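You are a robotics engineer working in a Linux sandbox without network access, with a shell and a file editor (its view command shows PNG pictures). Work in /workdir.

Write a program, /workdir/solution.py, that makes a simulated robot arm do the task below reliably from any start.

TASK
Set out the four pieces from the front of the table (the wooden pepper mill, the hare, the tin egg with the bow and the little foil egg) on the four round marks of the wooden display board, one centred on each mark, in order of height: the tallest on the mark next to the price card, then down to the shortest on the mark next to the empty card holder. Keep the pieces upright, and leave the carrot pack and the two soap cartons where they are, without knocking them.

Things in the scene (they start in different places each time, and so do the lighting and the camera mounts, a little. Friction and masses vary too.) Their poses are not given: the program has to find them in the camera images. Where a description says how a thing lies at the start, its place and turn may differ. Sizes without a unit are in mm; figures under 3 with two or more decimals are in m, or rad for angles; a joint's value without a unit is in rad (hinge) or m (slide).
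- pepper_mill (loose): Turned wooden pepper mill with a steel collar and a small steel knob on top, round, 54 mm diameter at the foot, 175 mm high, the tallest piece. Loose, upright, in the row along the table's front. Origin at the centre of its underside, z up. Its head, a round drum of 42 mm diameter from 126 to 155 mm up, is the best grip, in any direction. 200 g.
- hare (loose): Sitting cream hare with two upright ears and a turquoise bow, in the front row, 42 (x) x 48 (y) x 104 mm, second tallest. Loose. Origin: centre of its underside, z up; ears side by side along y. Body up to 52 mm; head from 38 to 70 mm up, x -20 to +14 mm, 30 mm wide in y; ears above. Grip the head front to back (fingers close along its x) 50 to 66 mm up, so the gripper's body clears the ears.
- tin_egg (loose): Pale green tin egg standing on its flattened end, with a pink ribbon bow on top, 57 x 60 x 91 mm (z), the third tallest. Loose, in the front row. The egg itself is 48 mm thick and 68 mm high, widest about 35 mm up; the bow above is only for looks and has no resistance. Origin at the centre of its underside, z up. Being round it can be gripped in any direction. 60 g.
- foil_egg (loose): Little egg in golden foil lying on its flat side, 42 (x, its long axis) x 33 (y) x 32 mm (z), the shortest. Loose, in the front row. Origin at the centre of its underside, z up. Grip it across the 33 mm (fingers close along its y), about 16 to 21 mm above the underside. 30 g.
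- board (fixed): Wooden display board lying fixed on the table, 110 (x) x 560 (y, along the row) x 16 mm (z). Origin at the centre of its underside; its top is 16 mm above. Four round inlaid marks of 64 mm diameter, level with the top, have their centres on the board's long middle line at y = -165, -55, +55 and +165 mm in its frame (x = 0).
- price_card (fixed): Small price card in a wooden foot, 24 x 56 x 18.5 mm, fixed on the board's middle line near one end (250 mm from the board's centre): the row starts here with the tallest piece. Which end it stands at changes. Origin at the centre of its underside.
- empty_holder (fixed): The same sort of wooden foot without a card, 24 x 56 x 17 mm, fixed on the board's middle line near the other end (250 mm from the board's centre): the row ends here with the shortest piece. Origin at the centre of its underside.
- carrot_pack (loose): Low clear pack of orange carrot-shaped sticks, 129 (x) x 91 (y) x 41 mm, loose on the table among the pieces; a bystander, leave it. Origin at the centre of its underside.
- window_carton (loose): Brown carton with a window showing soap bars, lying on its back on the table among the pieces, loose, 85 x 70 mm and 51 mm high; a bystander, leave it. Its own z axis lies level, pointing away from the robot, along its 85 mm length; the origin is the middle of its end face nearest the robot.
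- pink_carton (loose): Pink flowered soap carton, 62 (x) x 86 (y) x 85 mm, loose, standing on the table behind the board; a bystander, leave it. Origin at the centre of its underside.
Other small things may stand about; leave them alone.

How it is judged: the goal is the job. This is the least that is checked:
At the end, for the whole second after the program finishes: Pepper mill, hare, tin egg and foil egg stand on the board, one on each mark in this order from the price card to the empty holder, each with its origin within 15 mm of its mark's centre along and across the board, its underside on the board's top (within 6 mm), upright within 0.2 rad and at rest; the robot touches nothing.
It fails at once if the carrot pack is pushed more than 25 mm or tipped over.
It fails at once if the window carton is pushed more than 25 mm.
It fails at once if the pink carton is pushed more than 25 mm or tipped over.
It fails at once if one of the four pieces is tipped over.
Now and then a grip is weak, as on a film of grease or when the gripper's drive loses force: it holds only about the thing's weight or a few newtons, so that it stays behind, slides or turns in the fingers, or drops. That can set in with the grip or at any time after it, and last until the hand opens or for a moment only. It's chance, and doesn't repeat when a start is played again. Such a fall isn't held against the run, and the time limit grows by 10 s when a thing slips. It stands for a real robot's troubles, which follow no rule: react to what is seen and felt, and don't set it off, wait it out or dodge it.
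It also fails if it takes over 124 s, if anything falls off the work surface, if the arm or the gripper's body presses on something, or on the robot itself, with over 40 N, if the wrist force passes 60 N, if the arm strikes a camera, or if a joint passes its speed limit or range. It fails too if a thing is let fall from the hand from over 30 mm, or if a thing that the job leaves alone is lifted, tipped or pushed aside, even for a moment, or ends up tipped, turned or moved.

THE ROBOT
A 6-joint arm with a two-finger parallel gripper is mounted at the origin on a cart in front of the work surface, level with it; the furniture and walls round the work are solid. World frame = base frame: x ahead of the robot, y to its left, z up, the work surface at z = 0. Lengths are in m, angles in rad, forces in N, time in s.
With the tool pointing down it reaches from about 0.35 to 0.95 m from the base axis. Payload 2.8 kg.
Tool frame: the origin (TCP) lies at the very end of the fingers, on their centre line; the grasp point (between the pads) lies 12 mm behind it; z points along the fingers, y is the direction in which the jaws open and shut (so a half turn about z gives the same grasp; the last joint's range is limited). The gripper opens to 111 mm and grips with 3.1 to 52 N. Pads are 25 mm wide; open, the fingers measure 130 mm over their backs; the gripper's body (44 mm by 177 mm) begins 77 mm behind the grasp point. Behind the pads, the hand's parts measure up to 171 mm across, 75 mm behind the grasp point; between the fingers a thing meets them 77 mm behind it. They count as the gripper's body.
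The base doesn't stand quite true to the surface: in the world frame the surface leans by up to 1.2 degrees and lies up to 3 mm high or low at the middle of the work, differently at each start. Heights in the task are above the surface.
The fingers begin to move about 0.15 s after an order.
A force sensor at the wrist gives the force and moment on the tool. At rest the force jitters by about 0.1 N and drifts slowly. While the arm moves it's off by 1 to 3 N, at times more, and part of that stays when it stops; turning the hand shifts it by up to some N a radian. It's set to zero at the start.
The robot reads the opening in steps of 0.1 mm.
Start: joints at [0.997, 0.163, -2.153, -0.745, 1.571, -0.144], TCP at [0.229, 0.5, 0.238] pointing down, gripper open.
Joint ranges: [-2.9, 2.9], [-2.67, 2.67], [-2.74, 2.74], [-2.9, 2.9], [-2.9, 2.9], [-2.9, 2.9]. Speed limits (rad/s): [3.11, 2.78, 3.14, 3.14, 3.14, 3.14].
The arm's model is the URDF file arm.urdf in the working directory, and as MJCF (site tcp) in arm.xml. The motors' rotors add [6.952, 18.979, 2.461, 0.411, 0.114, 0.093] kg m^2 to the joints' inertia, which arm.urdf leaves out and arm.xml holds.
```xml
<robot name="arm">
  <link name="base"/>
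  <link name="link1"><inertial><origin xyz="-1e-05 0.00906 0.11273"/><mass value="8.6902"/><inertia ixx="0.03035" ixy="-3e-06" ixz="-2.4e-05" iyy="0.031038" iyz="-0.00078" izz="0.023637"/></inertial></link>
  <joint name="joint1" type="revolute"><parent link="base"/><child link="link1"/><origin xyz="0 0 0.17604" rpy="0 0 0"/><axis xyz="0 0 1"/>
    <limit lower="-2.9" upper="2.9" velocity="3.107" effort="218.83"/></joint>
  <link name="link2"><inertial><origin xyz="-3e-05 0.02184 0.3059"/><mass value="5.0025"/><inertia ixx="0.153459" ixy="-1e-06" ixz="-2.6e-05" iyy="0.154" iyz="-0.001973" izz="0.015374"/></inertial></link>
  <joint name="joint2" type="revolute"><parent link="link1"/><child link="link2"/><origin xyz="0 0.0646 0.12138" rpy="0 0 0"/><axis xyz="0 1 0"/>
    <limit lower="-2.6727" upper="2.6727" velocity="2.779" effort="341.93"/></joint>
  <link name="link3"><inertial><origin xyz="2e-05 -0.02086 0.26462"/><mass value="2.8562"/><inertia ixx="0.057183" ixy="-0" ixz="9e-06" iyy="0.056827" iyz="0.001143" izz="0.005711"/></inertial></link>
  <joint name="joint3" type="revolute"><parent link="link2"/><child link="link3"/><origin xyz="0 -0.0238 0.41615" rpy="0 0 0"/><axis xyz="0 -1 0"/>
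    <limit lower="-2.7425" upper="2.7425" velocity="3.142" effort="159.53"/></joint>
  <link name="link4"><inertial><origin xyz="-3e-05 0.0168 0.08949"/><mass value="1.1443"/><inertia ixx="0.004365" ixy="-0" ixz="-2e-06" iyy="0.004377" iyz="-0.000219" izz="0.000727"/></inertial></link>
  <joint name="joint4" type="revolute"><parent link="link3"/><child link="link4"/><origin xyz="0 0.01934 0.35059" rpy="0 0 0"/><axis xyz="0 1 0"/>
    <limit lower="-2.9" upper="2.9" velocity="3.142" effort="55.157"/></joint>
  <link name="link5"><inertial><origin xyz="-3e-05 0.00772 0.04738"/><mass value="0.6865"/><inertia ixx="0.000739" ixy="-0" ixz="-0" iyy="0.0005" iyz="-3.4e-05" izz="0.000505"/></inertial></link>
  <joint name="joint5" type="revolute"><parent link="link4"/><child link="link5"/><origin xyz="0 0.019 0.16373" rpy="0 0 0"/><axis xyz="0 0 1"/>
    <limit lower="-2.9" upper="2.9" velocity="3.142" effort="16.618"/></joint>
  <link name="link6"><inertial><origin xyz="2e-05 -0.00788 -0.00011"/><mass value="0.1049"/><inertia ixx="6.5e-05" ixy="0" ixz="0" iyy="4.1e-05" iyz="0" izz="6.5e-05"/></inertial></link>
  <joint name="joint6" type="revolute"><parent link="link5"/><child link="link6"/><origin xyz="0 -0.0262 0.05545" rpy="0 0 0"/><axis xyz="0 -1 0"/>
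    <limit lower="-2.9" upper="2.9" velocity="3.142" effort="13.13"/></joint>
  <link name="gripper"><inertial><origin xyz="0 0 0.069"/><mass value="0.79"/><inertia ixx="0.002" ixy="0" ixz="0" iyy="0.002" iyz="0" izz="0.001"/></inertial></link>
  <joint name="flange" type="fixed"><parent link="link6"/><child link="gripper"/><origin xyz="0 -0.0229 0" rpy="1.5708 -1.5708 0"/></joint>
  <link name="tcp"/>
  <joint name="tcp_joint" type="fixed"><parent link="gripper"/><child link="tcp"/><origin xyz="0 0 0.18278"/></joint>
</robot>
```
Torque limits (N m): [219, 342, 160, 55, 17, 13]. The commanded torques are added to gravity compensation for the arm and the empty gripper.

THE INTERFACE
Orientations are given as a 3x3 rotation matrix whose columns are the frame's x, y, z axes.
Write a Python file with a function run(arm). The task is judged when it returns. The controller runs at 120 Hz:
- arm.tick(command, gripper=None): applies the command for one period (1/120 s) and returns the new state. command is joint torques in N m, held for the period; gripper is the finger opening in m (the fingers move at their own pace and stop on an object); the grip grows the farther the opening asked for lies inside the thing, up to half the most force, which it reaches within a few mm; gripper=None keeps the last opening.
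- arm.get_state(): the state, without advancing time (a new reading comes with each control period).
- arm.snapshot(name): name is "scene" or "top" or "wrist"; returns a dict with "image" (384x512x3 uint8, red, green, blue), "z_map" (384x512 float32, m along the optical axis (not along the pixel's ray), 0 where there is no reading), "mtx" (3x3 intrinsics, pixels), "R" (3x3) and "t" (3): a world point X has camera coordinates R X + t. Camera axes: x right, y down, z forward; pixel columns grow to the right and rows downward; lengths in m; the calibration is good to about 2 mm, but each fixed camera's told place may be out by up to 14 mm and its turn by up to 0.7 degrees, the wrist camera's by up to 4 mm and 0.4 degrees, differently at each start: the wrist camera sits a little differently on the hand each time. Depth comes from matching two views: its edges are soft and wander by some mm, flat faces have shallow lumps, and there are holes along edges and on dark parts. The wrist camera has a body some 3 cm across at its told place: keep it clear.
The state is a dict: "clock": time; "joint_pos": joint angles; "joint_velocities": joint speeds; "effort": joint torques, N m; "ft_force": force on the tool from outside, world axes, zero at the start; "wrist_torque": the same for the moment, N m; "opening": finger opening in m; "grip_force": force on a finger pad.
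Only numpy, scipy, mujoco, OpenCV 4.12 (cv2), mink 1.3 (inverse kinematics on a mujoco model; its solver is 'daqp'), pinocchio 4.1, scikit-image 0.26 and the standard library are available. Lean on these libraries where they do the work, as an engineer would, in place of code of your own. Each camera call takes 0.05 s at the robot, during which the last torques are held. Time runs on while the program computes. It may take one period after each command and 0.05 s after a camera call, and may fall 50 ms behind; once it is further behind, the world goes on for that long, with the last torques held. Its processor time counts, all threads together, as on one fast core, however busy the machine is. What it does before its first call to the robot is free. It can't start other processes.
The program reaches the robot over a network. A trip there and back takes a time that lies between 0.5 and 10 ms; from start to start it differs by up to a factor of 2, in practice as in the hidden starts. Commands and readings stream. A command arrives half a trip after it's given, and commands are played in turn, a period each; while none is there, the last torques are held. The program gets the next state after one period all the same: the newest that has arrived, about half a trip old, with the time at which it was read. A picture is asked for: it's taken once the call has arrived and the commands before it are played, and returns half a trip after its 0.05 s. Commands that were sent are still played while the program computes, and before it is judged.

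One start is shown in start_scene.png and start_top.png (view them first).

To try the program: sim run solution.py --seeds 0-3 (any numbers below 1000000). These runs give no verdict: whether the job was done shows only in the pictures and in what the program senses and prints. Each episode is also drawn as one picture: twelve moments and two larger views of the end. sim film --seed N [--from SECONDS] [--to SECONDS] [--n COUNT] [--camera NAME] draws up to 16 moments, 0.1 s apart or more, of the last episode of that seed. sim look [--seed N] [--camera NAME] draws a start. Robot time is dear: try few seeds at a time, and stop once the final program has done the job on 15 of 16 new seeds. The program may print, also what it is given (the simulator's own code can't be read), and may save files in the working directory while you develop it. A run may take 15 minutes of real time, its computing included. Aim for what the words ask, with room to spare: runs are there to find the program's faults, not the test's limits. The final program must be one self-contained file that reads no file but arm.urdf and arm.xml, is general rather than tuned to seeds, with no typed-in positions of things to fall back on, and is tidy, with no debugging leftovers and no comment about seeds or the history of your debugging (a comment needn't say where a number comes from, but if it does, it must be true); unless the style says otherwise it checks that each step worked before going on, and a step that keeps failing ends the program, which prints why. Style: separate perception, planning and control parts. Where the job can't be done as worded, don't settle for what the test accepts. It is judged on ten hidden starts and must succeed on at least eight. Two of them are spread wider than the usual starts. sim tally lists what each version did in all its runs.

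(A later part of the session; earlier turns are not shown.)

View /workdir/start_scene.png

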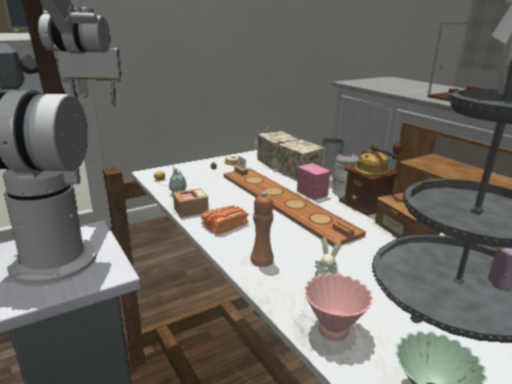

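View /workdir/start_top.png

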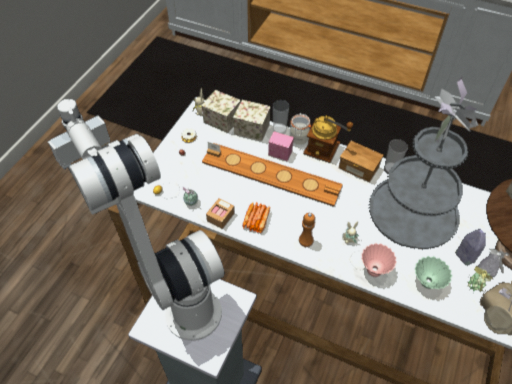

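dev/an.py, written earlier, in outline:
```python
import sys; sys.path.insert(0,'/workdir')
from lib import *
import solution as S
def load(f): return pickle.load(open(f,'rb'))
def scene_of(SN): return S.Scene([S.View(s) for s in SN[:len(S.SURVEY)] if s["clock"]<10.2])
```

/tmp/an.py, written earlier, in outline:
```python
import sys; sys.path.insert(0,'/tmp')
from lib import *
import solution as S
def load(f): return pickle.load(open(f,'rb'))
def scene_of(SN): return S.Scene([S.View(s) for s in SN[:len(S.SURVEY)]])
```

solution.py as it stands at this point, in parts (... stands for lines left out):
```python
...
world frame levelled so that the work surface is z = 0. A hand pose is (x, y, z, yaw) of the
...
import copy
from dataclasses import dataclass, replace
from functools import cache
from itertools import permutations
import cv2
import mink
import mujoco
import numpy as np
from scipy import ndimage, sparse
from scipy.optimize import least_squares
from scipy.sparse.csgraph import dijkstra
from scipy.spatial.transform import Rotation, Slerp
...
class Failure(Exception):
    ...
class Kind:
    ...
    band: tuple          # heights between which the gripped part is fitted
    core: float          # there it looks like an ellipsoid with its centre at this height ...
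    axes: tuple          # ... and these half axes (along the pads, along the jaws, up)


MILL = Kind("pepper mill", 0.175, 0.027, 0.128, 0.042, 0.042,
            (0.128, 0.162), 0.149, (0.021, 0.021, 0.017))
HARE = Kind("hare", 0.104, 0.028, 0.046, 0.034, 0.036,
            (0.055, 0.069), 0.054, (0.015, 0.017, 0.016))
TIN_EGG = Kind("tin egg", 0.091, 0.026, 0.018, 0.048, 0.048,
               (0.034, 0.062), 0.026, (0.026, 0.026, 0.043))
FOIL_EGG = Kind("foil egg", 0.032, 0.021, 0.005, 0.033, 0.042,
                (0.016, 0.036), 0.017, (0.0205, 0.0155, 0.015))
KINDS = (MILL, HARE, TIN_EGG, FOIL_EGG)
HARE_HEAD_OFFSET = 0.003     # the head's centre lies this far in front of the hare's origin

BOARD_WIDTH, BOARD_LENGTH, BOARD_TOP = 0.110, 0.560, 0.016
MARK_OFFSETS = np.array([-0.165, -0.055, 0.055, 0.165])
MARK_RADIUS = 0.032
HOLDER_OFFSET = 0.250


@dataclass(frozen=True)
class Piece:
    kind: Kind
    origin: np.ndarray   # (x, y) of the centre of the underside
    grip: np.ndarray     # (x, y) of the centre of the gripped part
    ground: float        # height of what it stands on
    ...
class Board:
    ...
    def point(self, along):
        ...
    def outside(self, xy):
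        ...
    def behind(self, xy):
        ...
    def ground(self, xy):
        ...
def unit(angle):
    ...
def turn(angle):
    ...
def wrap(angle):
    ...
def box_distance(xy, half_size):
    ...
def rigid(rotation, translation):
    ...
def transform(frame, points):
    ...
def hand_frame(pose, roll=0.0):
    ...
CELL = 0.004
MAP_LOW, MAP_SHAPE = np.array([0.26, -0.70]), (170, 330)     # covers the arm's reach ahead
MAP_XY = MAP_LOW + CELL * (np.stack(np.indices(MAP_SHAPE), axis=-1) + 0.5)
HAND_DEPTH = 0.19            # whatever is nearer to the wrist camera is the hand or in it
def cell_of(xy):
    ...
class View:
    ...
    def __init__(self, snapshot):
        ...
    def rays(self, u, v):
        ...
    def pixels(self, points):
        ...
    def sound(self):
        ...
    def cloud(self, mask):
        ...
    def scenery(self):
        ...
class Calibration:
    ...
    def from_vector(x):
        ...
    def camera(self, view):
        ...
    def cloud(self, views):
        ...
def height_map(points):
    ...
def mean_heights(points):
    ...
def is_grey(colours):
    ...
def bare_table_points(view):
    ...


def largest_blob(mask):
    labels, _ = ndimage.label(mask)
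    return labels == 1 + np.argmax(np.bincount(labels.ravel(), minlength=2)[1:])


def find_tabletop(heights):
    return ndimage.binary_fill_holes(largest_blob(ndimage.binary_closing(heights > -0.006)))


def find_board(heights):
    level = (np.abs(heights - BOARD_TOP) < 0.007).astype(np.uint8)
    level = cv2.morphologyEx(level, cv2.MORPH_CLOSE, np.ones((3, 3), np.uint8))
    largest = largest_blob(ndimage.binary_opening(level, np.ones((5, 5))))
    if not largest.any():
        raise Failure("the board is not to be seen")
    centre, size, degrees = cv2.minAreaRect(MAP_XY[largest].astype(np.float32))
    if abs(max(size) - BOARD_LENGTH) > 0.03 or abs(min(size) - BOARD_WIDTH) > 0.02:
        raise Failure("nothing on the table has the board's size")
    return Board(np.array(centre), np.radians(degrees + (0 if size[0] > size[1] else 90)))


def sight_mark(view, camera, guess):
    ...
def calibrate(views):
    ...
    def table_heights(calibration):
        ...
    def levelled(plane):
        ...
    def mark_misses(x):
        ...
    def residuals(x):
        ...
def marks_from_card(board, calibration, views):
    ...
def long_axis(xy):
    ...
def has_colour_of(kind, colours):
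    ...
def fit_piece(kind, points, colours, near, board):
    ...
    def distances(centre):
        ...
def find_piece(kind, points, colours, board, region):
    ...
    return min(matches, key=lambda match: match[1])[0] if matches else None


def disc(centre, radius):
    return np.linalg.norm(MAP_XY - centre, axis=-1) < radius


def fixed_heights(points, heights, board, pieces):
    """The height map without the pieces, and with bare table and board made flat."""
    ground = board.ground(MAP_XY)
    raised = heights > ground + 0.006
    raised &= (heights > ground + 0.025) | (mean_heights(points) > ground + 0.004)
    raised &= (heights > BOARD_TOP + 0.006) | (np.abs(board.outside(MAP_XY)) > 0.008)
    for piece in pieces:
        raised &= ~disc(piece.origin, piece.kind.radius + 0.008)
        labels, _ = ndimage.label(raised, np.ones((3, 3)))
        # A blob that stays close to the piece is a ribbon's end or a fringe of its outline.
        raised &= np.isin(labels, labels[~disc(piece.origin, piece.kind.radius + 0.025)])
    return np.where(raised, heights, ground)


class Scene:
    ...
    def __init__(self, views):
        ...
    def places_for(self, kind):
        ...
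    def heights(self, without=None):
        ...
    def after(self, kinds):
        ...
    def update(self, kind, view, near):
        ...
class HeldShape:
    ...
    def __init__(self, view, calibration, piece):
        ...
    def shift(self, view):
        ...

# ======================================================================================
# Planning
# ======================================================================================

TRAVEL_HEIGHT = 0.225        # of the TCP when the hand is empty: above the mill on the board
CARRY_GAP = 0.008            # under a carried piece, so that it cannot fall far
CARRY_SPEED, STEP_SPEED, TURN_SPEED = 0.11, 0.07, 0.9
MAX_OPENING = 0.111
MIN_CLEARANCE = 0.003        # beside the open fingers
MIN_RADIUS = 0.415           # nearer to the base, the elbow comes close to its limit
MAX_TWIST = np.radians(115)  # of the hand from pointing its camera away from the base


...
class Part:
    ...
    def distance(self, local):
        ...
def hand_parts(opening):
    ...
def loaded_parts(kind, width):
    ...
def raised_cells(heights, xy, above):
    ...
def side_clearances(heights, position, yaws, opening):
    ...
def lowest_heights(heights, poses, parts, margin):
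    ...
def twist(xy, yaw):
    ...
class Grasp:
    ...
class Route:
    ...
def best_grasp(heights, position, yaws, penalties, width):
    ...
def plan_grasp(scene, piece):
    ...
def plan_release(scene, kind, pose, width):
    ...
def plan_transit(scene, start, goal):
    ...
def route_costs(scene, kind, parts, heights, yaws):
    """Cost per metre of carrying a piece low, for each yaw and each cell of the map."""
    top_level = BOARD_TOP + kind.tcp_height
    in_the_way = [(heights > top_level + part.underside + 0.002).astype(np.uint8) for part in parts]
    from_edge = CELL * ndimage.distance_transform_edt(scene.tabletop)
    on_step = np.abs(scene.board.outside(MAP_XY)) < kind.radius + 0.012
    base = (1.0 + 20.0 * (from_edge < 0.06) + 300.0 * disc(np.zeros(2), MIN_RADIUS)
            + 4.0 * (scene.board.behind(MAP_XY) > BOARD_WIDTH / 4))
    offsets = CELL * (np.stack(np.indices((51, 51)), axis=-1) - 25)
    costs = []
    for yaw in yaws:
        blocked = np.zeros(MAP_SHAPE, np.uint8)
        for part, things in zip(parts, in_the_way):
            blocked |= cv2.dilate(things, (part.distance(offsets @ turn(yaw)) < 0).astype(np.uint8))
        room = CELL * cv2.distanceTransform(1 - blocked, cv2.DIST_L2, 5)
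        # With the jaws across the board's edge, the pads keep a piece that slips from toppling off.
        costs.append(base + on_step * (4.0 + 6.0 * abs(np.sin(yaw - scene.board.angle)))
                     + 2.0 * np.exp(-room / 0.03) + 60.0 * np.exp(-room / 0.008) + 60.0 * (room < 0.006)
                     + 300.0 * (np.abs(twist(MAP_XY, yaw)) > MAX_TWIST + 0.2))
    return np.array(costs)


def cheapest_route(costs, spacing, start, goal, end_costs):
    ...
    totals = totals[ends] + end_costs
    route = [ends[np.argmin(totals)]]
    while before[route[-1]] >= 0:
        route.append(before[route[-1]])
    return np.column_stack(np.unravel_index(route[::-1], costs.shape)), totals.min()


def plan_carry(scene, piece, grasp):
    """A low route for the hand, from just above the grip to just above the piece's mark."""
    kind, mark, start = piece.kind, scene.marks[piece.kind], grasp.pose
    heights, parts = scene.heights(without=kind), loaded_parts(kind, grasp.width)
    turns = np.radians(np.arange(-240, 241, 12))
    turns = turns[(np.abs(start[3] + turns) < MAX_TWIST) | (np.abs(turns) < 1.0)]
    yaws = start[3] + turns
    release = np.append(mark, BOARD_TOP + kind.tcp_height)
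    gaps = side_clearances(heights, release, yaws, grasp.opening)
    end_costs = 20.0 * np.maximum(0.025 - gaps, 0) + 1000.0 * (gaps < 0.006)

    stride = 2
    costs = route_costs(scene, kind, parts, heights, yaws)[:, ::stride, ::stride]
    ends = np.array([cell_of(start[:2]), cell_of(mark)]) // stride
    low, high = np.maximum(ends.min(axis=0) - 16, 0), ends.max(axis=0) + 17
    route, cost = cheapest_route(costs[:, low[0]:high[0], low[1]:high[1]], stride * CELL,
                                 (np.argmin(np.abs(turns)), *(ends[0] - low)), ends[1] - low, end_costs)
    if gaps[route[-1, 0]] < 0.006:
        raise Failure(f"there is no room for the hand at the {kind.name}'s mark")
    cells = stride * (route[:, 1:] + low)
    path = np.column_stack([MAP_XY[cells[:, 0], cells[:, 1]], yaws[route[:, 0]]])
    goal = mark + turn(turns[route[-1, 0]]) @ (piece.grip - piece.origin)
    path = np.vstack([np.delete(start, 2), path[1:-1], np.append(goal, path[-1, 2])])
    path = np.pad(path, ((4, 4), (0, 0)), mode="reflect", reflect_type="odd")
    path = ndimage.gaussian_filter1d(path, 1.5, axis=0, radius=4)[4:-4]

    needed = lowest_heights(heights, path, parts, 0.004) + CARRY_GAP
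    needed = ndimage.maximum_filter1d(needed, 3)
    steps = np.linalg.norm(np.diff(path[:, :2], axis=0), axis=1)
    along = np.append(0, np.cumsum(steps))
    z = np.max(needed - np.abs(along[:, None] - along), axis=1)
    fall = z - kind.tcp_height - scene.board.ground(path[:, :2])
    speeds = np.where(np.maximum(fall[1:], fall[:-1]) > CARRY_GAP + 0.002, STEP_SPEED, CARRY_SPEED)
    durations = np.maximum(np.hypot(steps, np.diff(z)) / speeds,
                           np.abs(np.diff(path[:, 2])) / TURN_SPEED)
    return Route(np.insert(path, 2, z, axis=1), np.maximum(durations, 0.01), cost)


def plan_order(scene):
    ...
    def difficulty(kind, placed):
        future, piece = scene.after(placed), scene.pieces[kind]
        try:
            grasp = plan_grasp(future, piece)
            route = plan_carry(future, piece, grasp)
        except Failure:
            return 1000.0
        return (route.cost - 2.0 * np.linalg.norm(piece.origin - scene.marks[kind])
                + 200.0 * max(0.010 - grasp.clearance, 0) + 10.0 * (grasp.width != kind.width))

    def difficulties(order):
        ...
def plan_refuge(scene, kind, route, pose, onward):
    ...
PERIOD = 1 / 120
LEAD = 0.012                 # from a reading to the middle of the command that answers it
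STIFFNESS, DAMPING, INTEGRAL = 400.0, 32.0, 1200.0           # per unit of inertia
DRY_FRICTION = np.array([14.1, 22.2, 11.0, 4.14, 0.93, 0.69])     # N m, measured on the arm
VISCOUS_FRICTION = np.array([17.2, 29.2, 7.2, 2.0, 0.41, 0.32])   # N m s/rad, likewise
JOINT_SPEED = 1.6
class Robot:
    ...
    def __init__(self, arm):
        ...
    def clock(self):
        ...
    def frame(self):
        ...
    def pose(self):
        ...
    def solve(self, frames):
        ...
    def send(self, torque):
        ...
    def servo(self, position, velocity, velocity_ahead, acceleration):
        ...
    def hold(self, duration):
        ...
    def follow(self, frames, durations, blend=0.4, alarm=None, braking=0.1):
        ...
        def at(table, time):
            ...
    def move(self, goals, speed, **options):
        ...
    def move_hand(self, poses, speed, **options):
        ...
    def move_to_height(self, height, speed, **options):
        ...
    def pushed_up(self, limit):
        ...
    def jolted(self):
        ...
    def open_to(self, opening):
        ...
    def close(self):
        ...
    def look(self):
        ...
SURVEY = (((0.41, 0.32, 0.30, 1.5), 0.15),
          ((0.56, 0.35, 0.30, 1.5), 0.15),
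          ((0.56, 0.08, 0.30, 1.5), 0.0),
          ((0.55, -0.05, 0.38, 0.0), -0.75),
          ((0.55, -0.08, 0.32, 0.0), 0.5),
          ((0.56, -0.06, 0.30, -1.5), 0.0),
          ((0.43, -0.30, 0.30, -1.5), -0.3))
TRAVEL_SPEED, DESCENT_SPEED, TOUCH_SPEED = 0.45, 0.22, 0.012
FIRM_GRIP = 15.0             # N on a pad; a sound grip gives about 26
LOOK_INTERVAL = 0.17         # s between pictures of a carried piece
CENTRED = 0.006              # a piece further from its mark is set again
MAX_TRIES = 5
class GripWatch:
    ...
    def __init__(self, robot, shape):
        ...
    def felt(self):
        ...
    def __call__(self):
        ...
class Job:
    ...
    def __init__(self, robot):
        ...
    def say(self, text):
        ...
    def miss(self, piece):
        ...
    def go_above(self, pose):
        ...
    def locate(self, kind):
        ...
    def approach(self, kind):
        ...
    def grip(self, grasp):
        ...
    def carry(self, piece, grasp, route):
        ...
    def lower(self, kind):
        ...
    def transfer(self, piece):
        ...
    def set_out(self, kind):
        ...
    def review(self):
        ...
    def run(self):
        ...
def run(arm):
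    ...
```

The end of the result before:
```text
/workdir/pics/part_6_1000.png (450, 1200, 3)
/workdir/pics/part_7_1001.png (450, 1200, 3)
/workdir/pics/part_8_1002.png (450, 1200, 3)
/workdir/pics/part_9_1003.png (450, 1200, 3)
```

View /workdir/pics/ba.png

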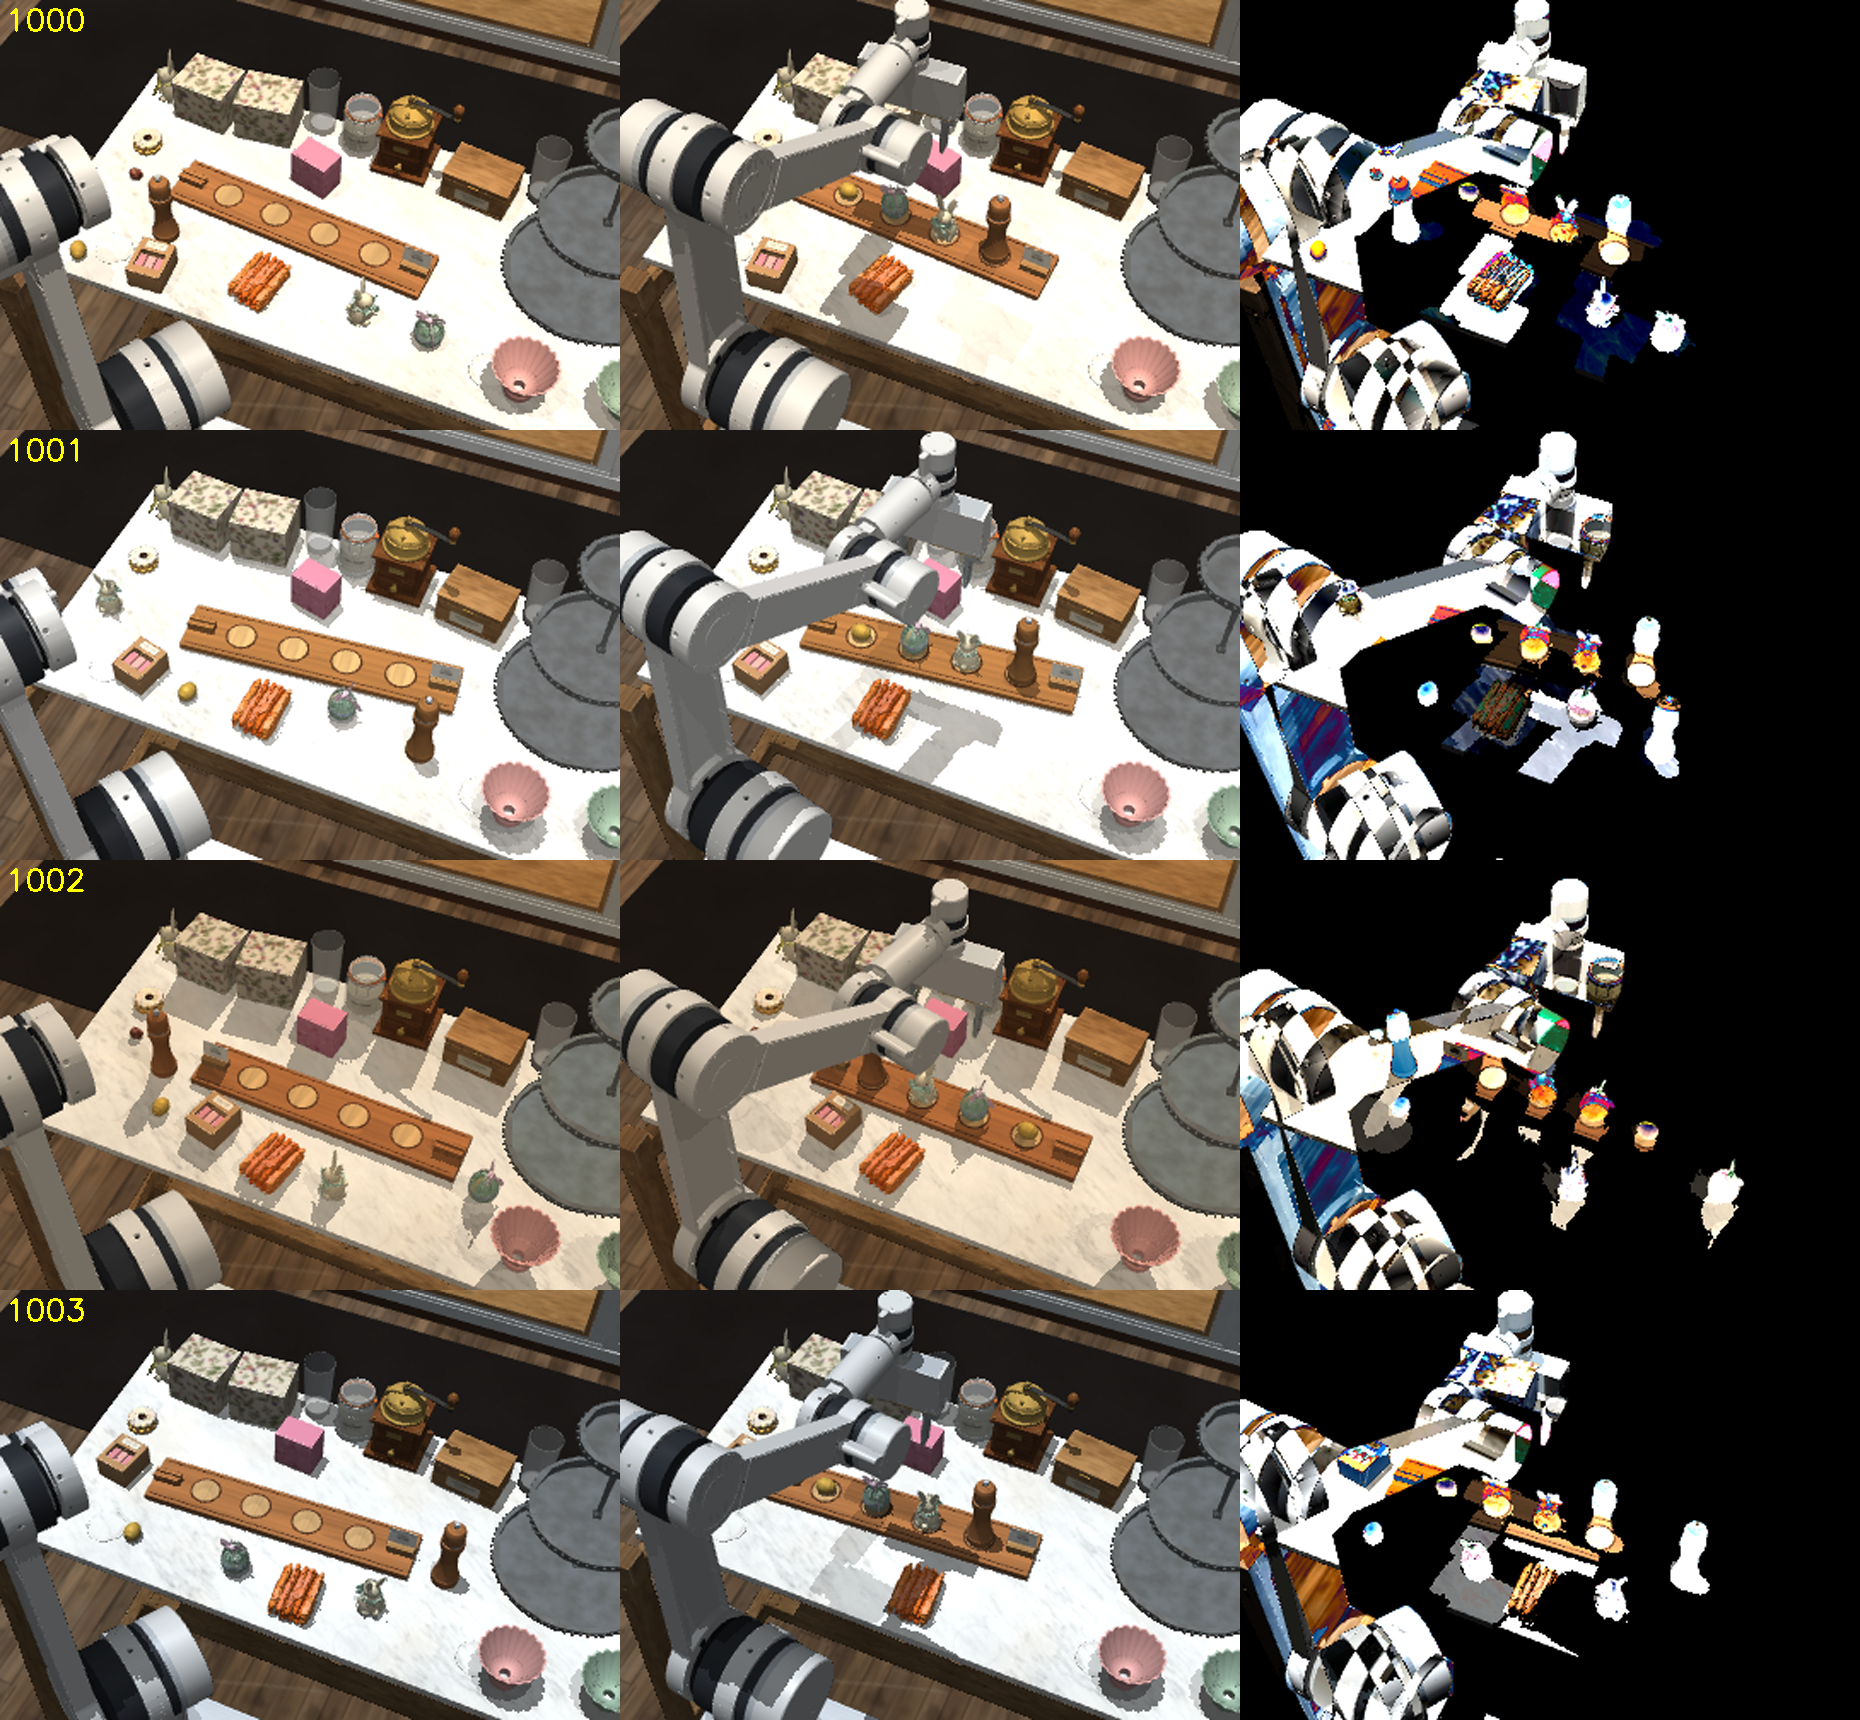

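```bash
cd /workdir; python - <<'E'
import cv2,numpy as np
im=cv2.imread('pics/part_6_1000.png'); a,b=im[:,:600],im[:,600:]
c=lambda x:cv2.resize(x[225:300,255:340],None,fx=9,fy=9,interpolation=0)
cv2.imwrite('pics/z.png',np.hstack([c(a),c(b)]))
E
sim film --seed 1000 --from 17 --to 66 --n 16 --camera top; sim film --seed 1000 --from 58 --to 65 --n 16 --camera wrist;  sim film --seed 1000 --from 34 --to 41 --n 16 --camera wrist
```

View /workdir/pics/z.png

View /workdir/pics/part_10_1000.png

```text
picture: /workdir/pics/part_10_1000.png
picture: /workdir/pics/part_11_1000.png
picture: /workdir/pics/part_12_1000.png
```

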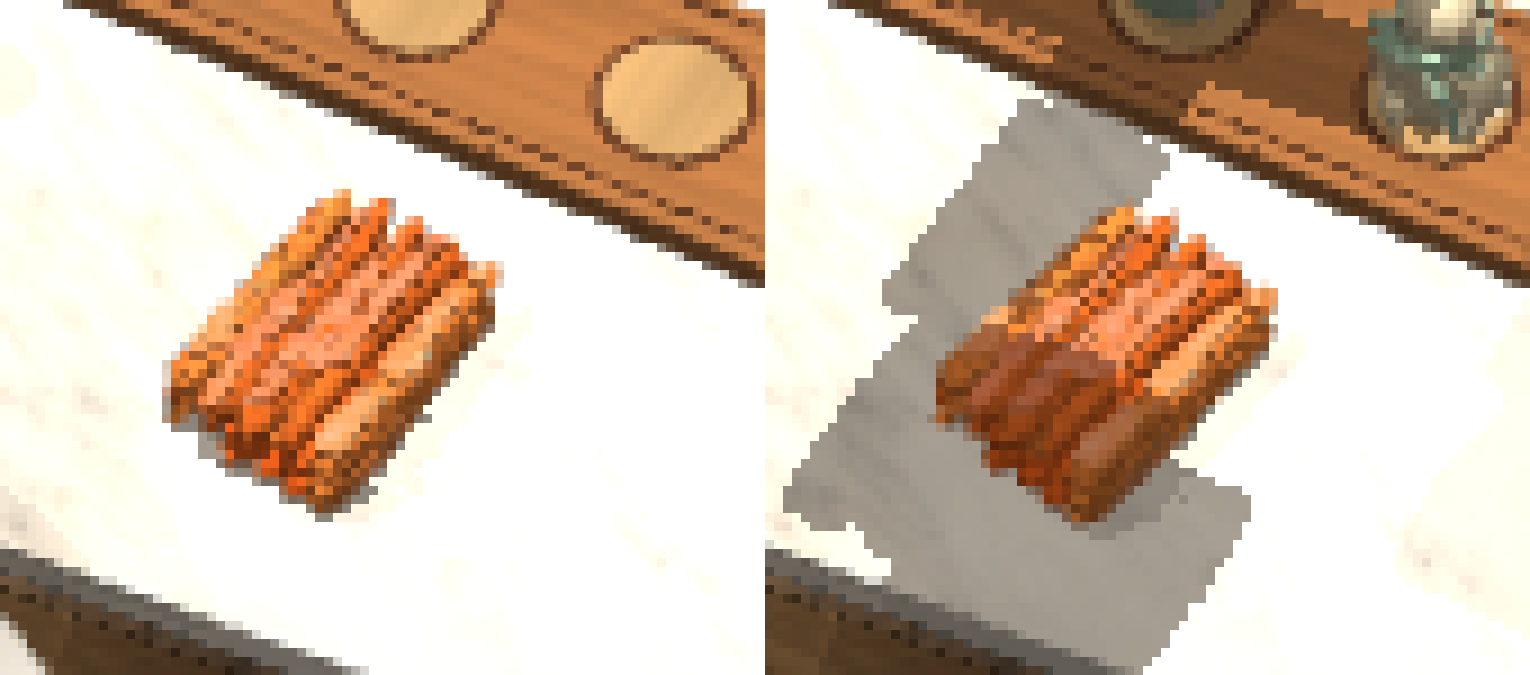

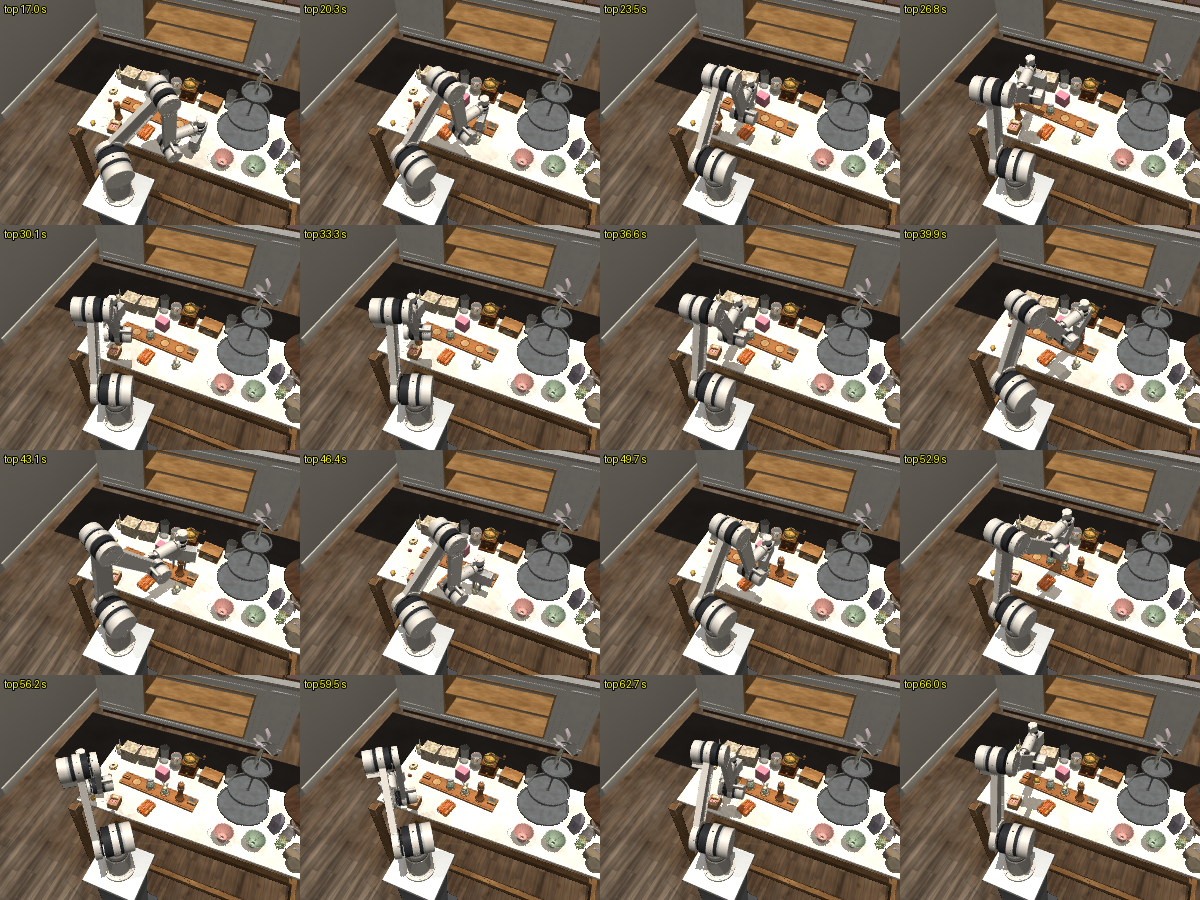

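```bash
cd /workdir; sim film --seed 1000 --from 36.2 --to 39.2 --n 12 --camera scene; cat > dev/v17.py <<'E'
from an import *
ims=[]
for f in sorted(glob.glob('old/r_*')+glob.glob('data/r_*')):
    L,SN,EV=load(f); V=[S.View(s) for s in SN[:EV[0][2]+1]]; sc=S.Scene(V); P,C=sc.calibration.cloud(V)
    lab,n=S.ndimage.label(sc.fixed>sc.board.ground(S.MAP_XY)+.001,np.ones((3,3))); pl=lab[S.cell_of(P[:,:2])]; out=[]
    for i in range(1,n+1):
        xy=S.MAP_XY[lab==i]
        if 150<len(xy)<1200 and xy[:,0].mean()<.79 and abs(xy[:,1].mean())<.45 and sc.board.outside(xy.mean(0))>0:
            c,s,a=cv2.minAreaRect(xy.astype(np.float32)); col=np.median(C[(pl==i)&(P[:,2]>.015)],0)+1
            out.append('%.0fx%.0f h%.0f/%.0f r/g %.2f g/b %.2f'%(max(s)*1e3,min(s)*1e3,np.median(sc.fixed[lab==i])*1e3,sc.fixed[lab==i].max()*1e3,col[0]/col[1],col[1]/col[2]))
    print(f[-10:],' | '.join(out))
E
OMP_NUM_THREADS=1 OPENBLAS_NUM_THREADS=1 python dev/v17.py
```

View /workdir/pics/part_12_1000.png

```text
picture: /workdir/pics/part_13_1000.png
471965.pkl 89x76 h52/55 r/g 1.32 g/b 1.33 | 114x90 h39/45 r/g 1.85 g/b 2.02 | 64x60 h24/26 r/g 1.03 g/b 1.03 | 90x64 h87/88 r/g 1.55 g/b 0.85
480275.pkl 113x92 h39/45 r/g 1.81 g/b 1.97 | 88x76 h52/54 r/g 1.37 g/b 1.35 | 64x60 h24/25 r/g 1.09 g/b 1.15 | 91x64 h87/88 r/g 1.64 g/b 0.88
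512898.pkl 115x90 h39/45 r/g 1.89 g/b 1.94 | 87x78 h52/54 r/g 1.37 g/b 1.39 | 62x59 h24/26 r/g 1.10 g/b 1.17 | 91x63 h87/88 r/g 1.63 g/b 0.90
523788.pkl 114x89 h39/46 r/g 1.75 g/b 1.89 | 90x75 h52/54 r/g 1.34 g/b 1.32 | 62x61 h24/25 r/g 1.06 g/b 1.12 | 92x65 h87/88 r/g 1.58 g/b 0.85
905034.pkl 88x76 h52/55 r/g 1.30 g/b 1.29 | 116x89 h39/45 r/g 1.82 g/b 2.05 | 60x60 h24/26 r/g 1.01 g/b 1.03 | 88x64 h87/88 r/g 1.44 g/b 0.87
227675.pkl 88x76 h52/55 r/g 1.30 g/b 1.29 | 116x89 h39/45 r/g 1.82 g/b 2.05 | 60x60 h24/26 r/g 1.01 g/b 1.03 | 88x64 h87/88 r/g 1.44 g/b 0.87
952266.pkl 114x88 h39/45 r/g 1.70 g/b 1.73 | 92x79 h52/54 r/g 1.33 g/b 1.35 | 60x60 h23/25 r/g 1.07 g/b 1.13 | 88x64 h87/88 r/g 1.57 g/b 0.87
192237.pkl 111x91 h39/45 r/g 1.92 g/b 1.95 | 88x76 h52/55 r/g 1.36 g/b 1.38 | 60x60 h24/25 r/g 1.10 g/b 1.18 | 88x64 h87/88 r/g 1.63 g/b 0.91
233736.pkl 86x77 h52/55 r/g 1.32 g/b 1.30 | 112x88 h39/45 r/g 1.85 g/b 1.70 | 63x61 h24/26 r/g 1.07 g/b 1.12 | 92x68 h87/88 r/g 1.56 g/b 0.88
298152.pkl 84x76 h52/55 r/g 1.33 g/b 1.39 | 117x92 h39/46 r/g 1.71 g/b 1.47 | 60x60 h23/26 r/g 1.01 g/b 1.03 | 90x69 h87/88 r/g 1.49 g/b 0.88
304945.pkl 89x77 h52/54 r/g 1.35 g/b 1.38 | 112x88 h39/45 r/g 1.89 g/b 1.88 | 60x60 h23/25 r/g 1.10 g/b 1.13 | 91x64 h87/89 r/g 1.62 g/b 0.87
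785764.pkl 87x74 h52/55 r/g 1.36 g/b 1.32 | 112x88 h39/45 r/g 1.92 g/b 1.95 | 64x60 h23/25 r/g 1.02 g/b 1.05 | 92x66 h87/88 r/g 1.57 g/b 0.87
886456.pkl 115x87 h39/45 r/g 1.85 g/b 1.94 | 84x76 h52/55 r/g 1.35 g/b 1.39 | 63x58 h23/25 r/g 0.99 g/b 1.00 | 90x62 h87/88 r/g 1.40 g/b 0.90
516879.pkl 84x80 h52/55 r/g 1.34 g/b 1.35 | 112x89 h39/45 r/g 1.92 g/b 1.95 | 60x60 h24/26 r/g 1.02 g/b 1.03 | 93x64 h87/88 r/g 1.57 g/b 0.87
571505.pkl 113x88 h39/45 r/g 1.84 g/b 1.94 | 87x76 h52/54 r/g 1.34 g/b 1.36 | 62x59 h24/26 r/g 0.99 g/b 1.03 | 91x61 h87/88 r/g 1.40 g/b 0.90
```

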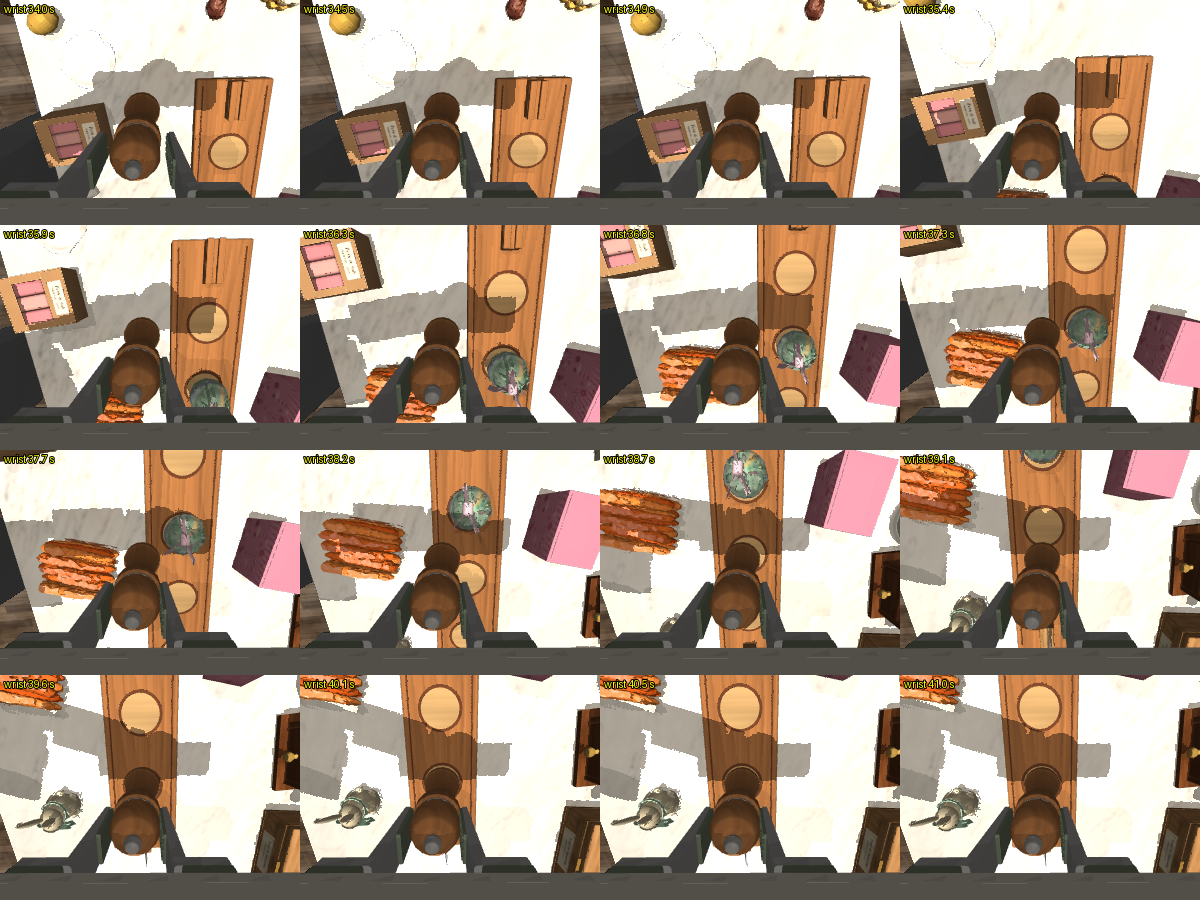

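```bash
cd /workdir; python - <<'E'
s=open('solution.py').read()
def rep(a,b):
    global s
    assert s.count(a)==1,(s.count(a),a)
    s=s.replace(a,b)
rep("HOLDER_OFFSET = 0.250\n","HOLDER_OFFSET = 0.250\nPACK_SIZE, PACK_HEIGHT = np.array([0.129, 0.091]), 0.041     # the carrot pack\n")
rep('''def find_tabletop(''','''def enclosing_rectangle(mask):
    """Centre, (length, width) and direction of the length of the least rectangle round a mask."""
    centre, size, degrees = cv2.minAreaRect(MAP_XY[mask].astype(np.float32))
    return np.array(centre), np.sort(size)[::-1], np.radians(degrees + (0 if size[0] > size[1] else 90))


def find_tabletop(''')
rep('''    centre, size, degrees = cv2.minAreaRect(MAP_XY[largest].astype(np.float32))
    if abs(max(size) - BOARD_LENGTH) > 0.03 or abs(min(size) - BOARD_WIDTH) > 0.02:
        raise Failure("nothing on the table has the board's size")
    return Board(np.array(centre), np.radians(degrees + (0 if size[0] > size[1] else 90)))
''','''    centre, size, angle = enclosing_rectangle(largest)
    if abs(size[0] - BOARD_LENGTH) > 0.03 or abs(size[1] - BOARD_WIDTH) > 0.02:
        raise Failure("nothing on the table has the board's size")
    return Board(centre, angle)
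''')
rep('''    return np.where(raised, heights, ground)
''','''    heights = np.where(raised, heights, ground)
    return np.maximum(heights, PACK_HEIGHT * pack_outline(heights - ground))
''')
rep('''def fixed_heights(''','''def pack_outline(above_ground):
    """Mask of all the room that the carrot pack may fill: its clear box is larger than what shows."""
    level = np.abs(above_ground - PACK_HEIGHT + 0.002) < 0.008
    top = largest_blob(ndimage.binary_opening(ndimage.binary_closing(level), np.ones((5, 5))))
    if not top.any():
        raise Failure("the carrot pack is not to be seen")
    low = (above_ground > 0) & (above_ground < PACK_HEIGHT + 0.007)
    centre, seen, angle = enclosing_rectangle(ndimage.binary_dilation(top, iterations=6, mask=low))
    half_size = np.maximum(PACK_SIZE - seen / 2, seen / 2) + CELL / 2
    return box_distance((MAP_XY - centre) @ turn(angle), half_size) < 0


def fixed_heights(''')
rep('"hare", 0.104, 0.028','"hare", 0.104, 0.031')
rep("lowest_heights(heights, path, parts, 0.004)","lowest_heights(heights, path, parts, SIDE_GAP)")
rep("60.0 * np.exp(-room / 0.008) + 60.0 * (room < 0.006)\n","60.0 * np.exp(-room / 0.008)\n                     + 60.0 * (room < SIDE_GAP + CELL)\n")
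rep("CARRY_SPEED, STEP_SPEED,","SIDE_GAP = 0.006             # beside it and the hand; what is nearer is passed over\nCARRY_SPEED, STEP_SPEED,")
open('solution.py','w').write(s)
E
cat > dev/v18.py <<'E'
from an import *
ims=[]; oe=S.enclosing_rectangle
for f in sorted(glob.glob('old/r_*')+glob.glob('data/r_*')):
    if f[-10:-4] in('905034','886456','785764'): continue
    L,SN,EV=load(f); V=[S.View(s) for s in SN[:EV[0][2]+1]]; rec=[]
    S.enclosing_rectangle=lambda m:(rec.append(oe(m)),rec[-1])[1]
    sc=S.Scene(V); o=S.plan_order(sc); E=[]; txt=''
    for i,k in enumerate(o):
        fu=sc.after(o[:i]); g=S.plan_grasp(fu,sc.pieces[k]); r=S.plan_carry(fu,sc.pieces[k],g); E.append((0,'plan_carry',0,0,(0,0,0,0,(r.poses,))))
        H=fu.heights(k); parts=S.loaded_parts(k,g.width); gap=1
        for p in r.poses:
            xy,t=S.raised_cells(H,p[:2],0.017); l=(xy-p[:2])@S.turn(p[3])
            for pa in parts: gap=min(gap,pa.distance(l[t>p[2]+pa.underside-.003]).min(initial=1))
        txt+=' %s lift %.0f gap %.0f clr %.0f|'%(k.name[0],1e3*(r.poses[:,2].max()-k.tcp_height),gap*1e3,g.clearance*1e3)
    print(f[-10:],rec[-1][1]*1e3,txt); ims.append(cv2.resize(drawmap(sc,E)[100:820,130:1500],None,fx=.46,fy=.46,interpolation=cv2.INTER_AREA))
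grid(ims,3,'maps.png')
E
OMP_NUM_THREADS=1 OPENBLAS_NUM_THREADS=1 python dev/v18.py
```

View /workdir/pics/maps.png

```text
471965.pkl [114.4768  90.2232]  t lift 24 gap 24 clr 48| p lift 24 gap 29 clr 50| h lift 24 gap 27 clr 42| f lift 24 gap 33 clr 25|
480275.pkl [113.4134  91.9471]  p lift 24 gap 29 clr 50| h lift 24 gap 47 clr 50| t lift 24 gap 47 clr 50| f lift 24 gap 26 clr 33|
512898.pkl [115.31    90.3888]  p lift 24 gap 18 clr 50| h lift 24 gap 51 clr 50| t lift 24 gap 19 clr 24| f lift 24 gap 22 clr 36|
523788.pkl [114.4867  89.4427]  p lift 24 gap 29 clr 50| h lift 24 gap 21 clr 50| t lift 24 gap 19 clr 50| f lift 24 gap 31 clr 15|
227675.pkl [116.2755  89.4427]  p lift 24 gap 31 clr 50| h lift 24 gap 20 clr 42| f lift 24 gap 19 clr 29| t lift 24 gap 15 clr 50|
952266.pkl [114.075   88.0007]  p lift 24 gap 28 clr 50| h lift 24 gap 22 clr 45| t lift 24 gap 26 clr 31| f lift 24 gap 35 clr 50|
192237.pkl [111.2109  90.8632]  p lift 24 gap 23 clr 50| h lift 24 gap 45 clr 50| t lift 24 gap 41 clr 49| f lift 24 gap 36 clr 50|
233736.pkl [112.  88.]  p lift 24 gap 28 clr 50| h lift 24 gap 11 clr 47| t lift 24 gap 10 clr 50| f lift 24 gap 35 clr 32|
298152.pkl [117.0521  92.0634]  f lift 24 gap 33 clr 50| p lift 24 gap 25 clr 50| t lift 24 gap 49 clr 50| h lift 24 gap 19 clr 19|
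304945.pkl [112.  88.]  f lift 24 gap 15 clr 50| h lift 24 gap 13 clr 7| p lift 24 gap 30 clr 50| t lift 24 gap 53 clr 50|
516879.pkl [111.7913  88.7754]  p lift 24 gap 29 clr 50| t lift 24 gap 24 clr 50| h lift 24 gap 8 clr 36| f lift 24 gap 35 clr 50|
571505.pkl [113.1065  88.1179]  p lift 24 gap 28 clr 50| t lift 24 gap 34 clr 47| h lift 24 gap 17 clr 10| f lift 24 gap 34 clr 18|
```

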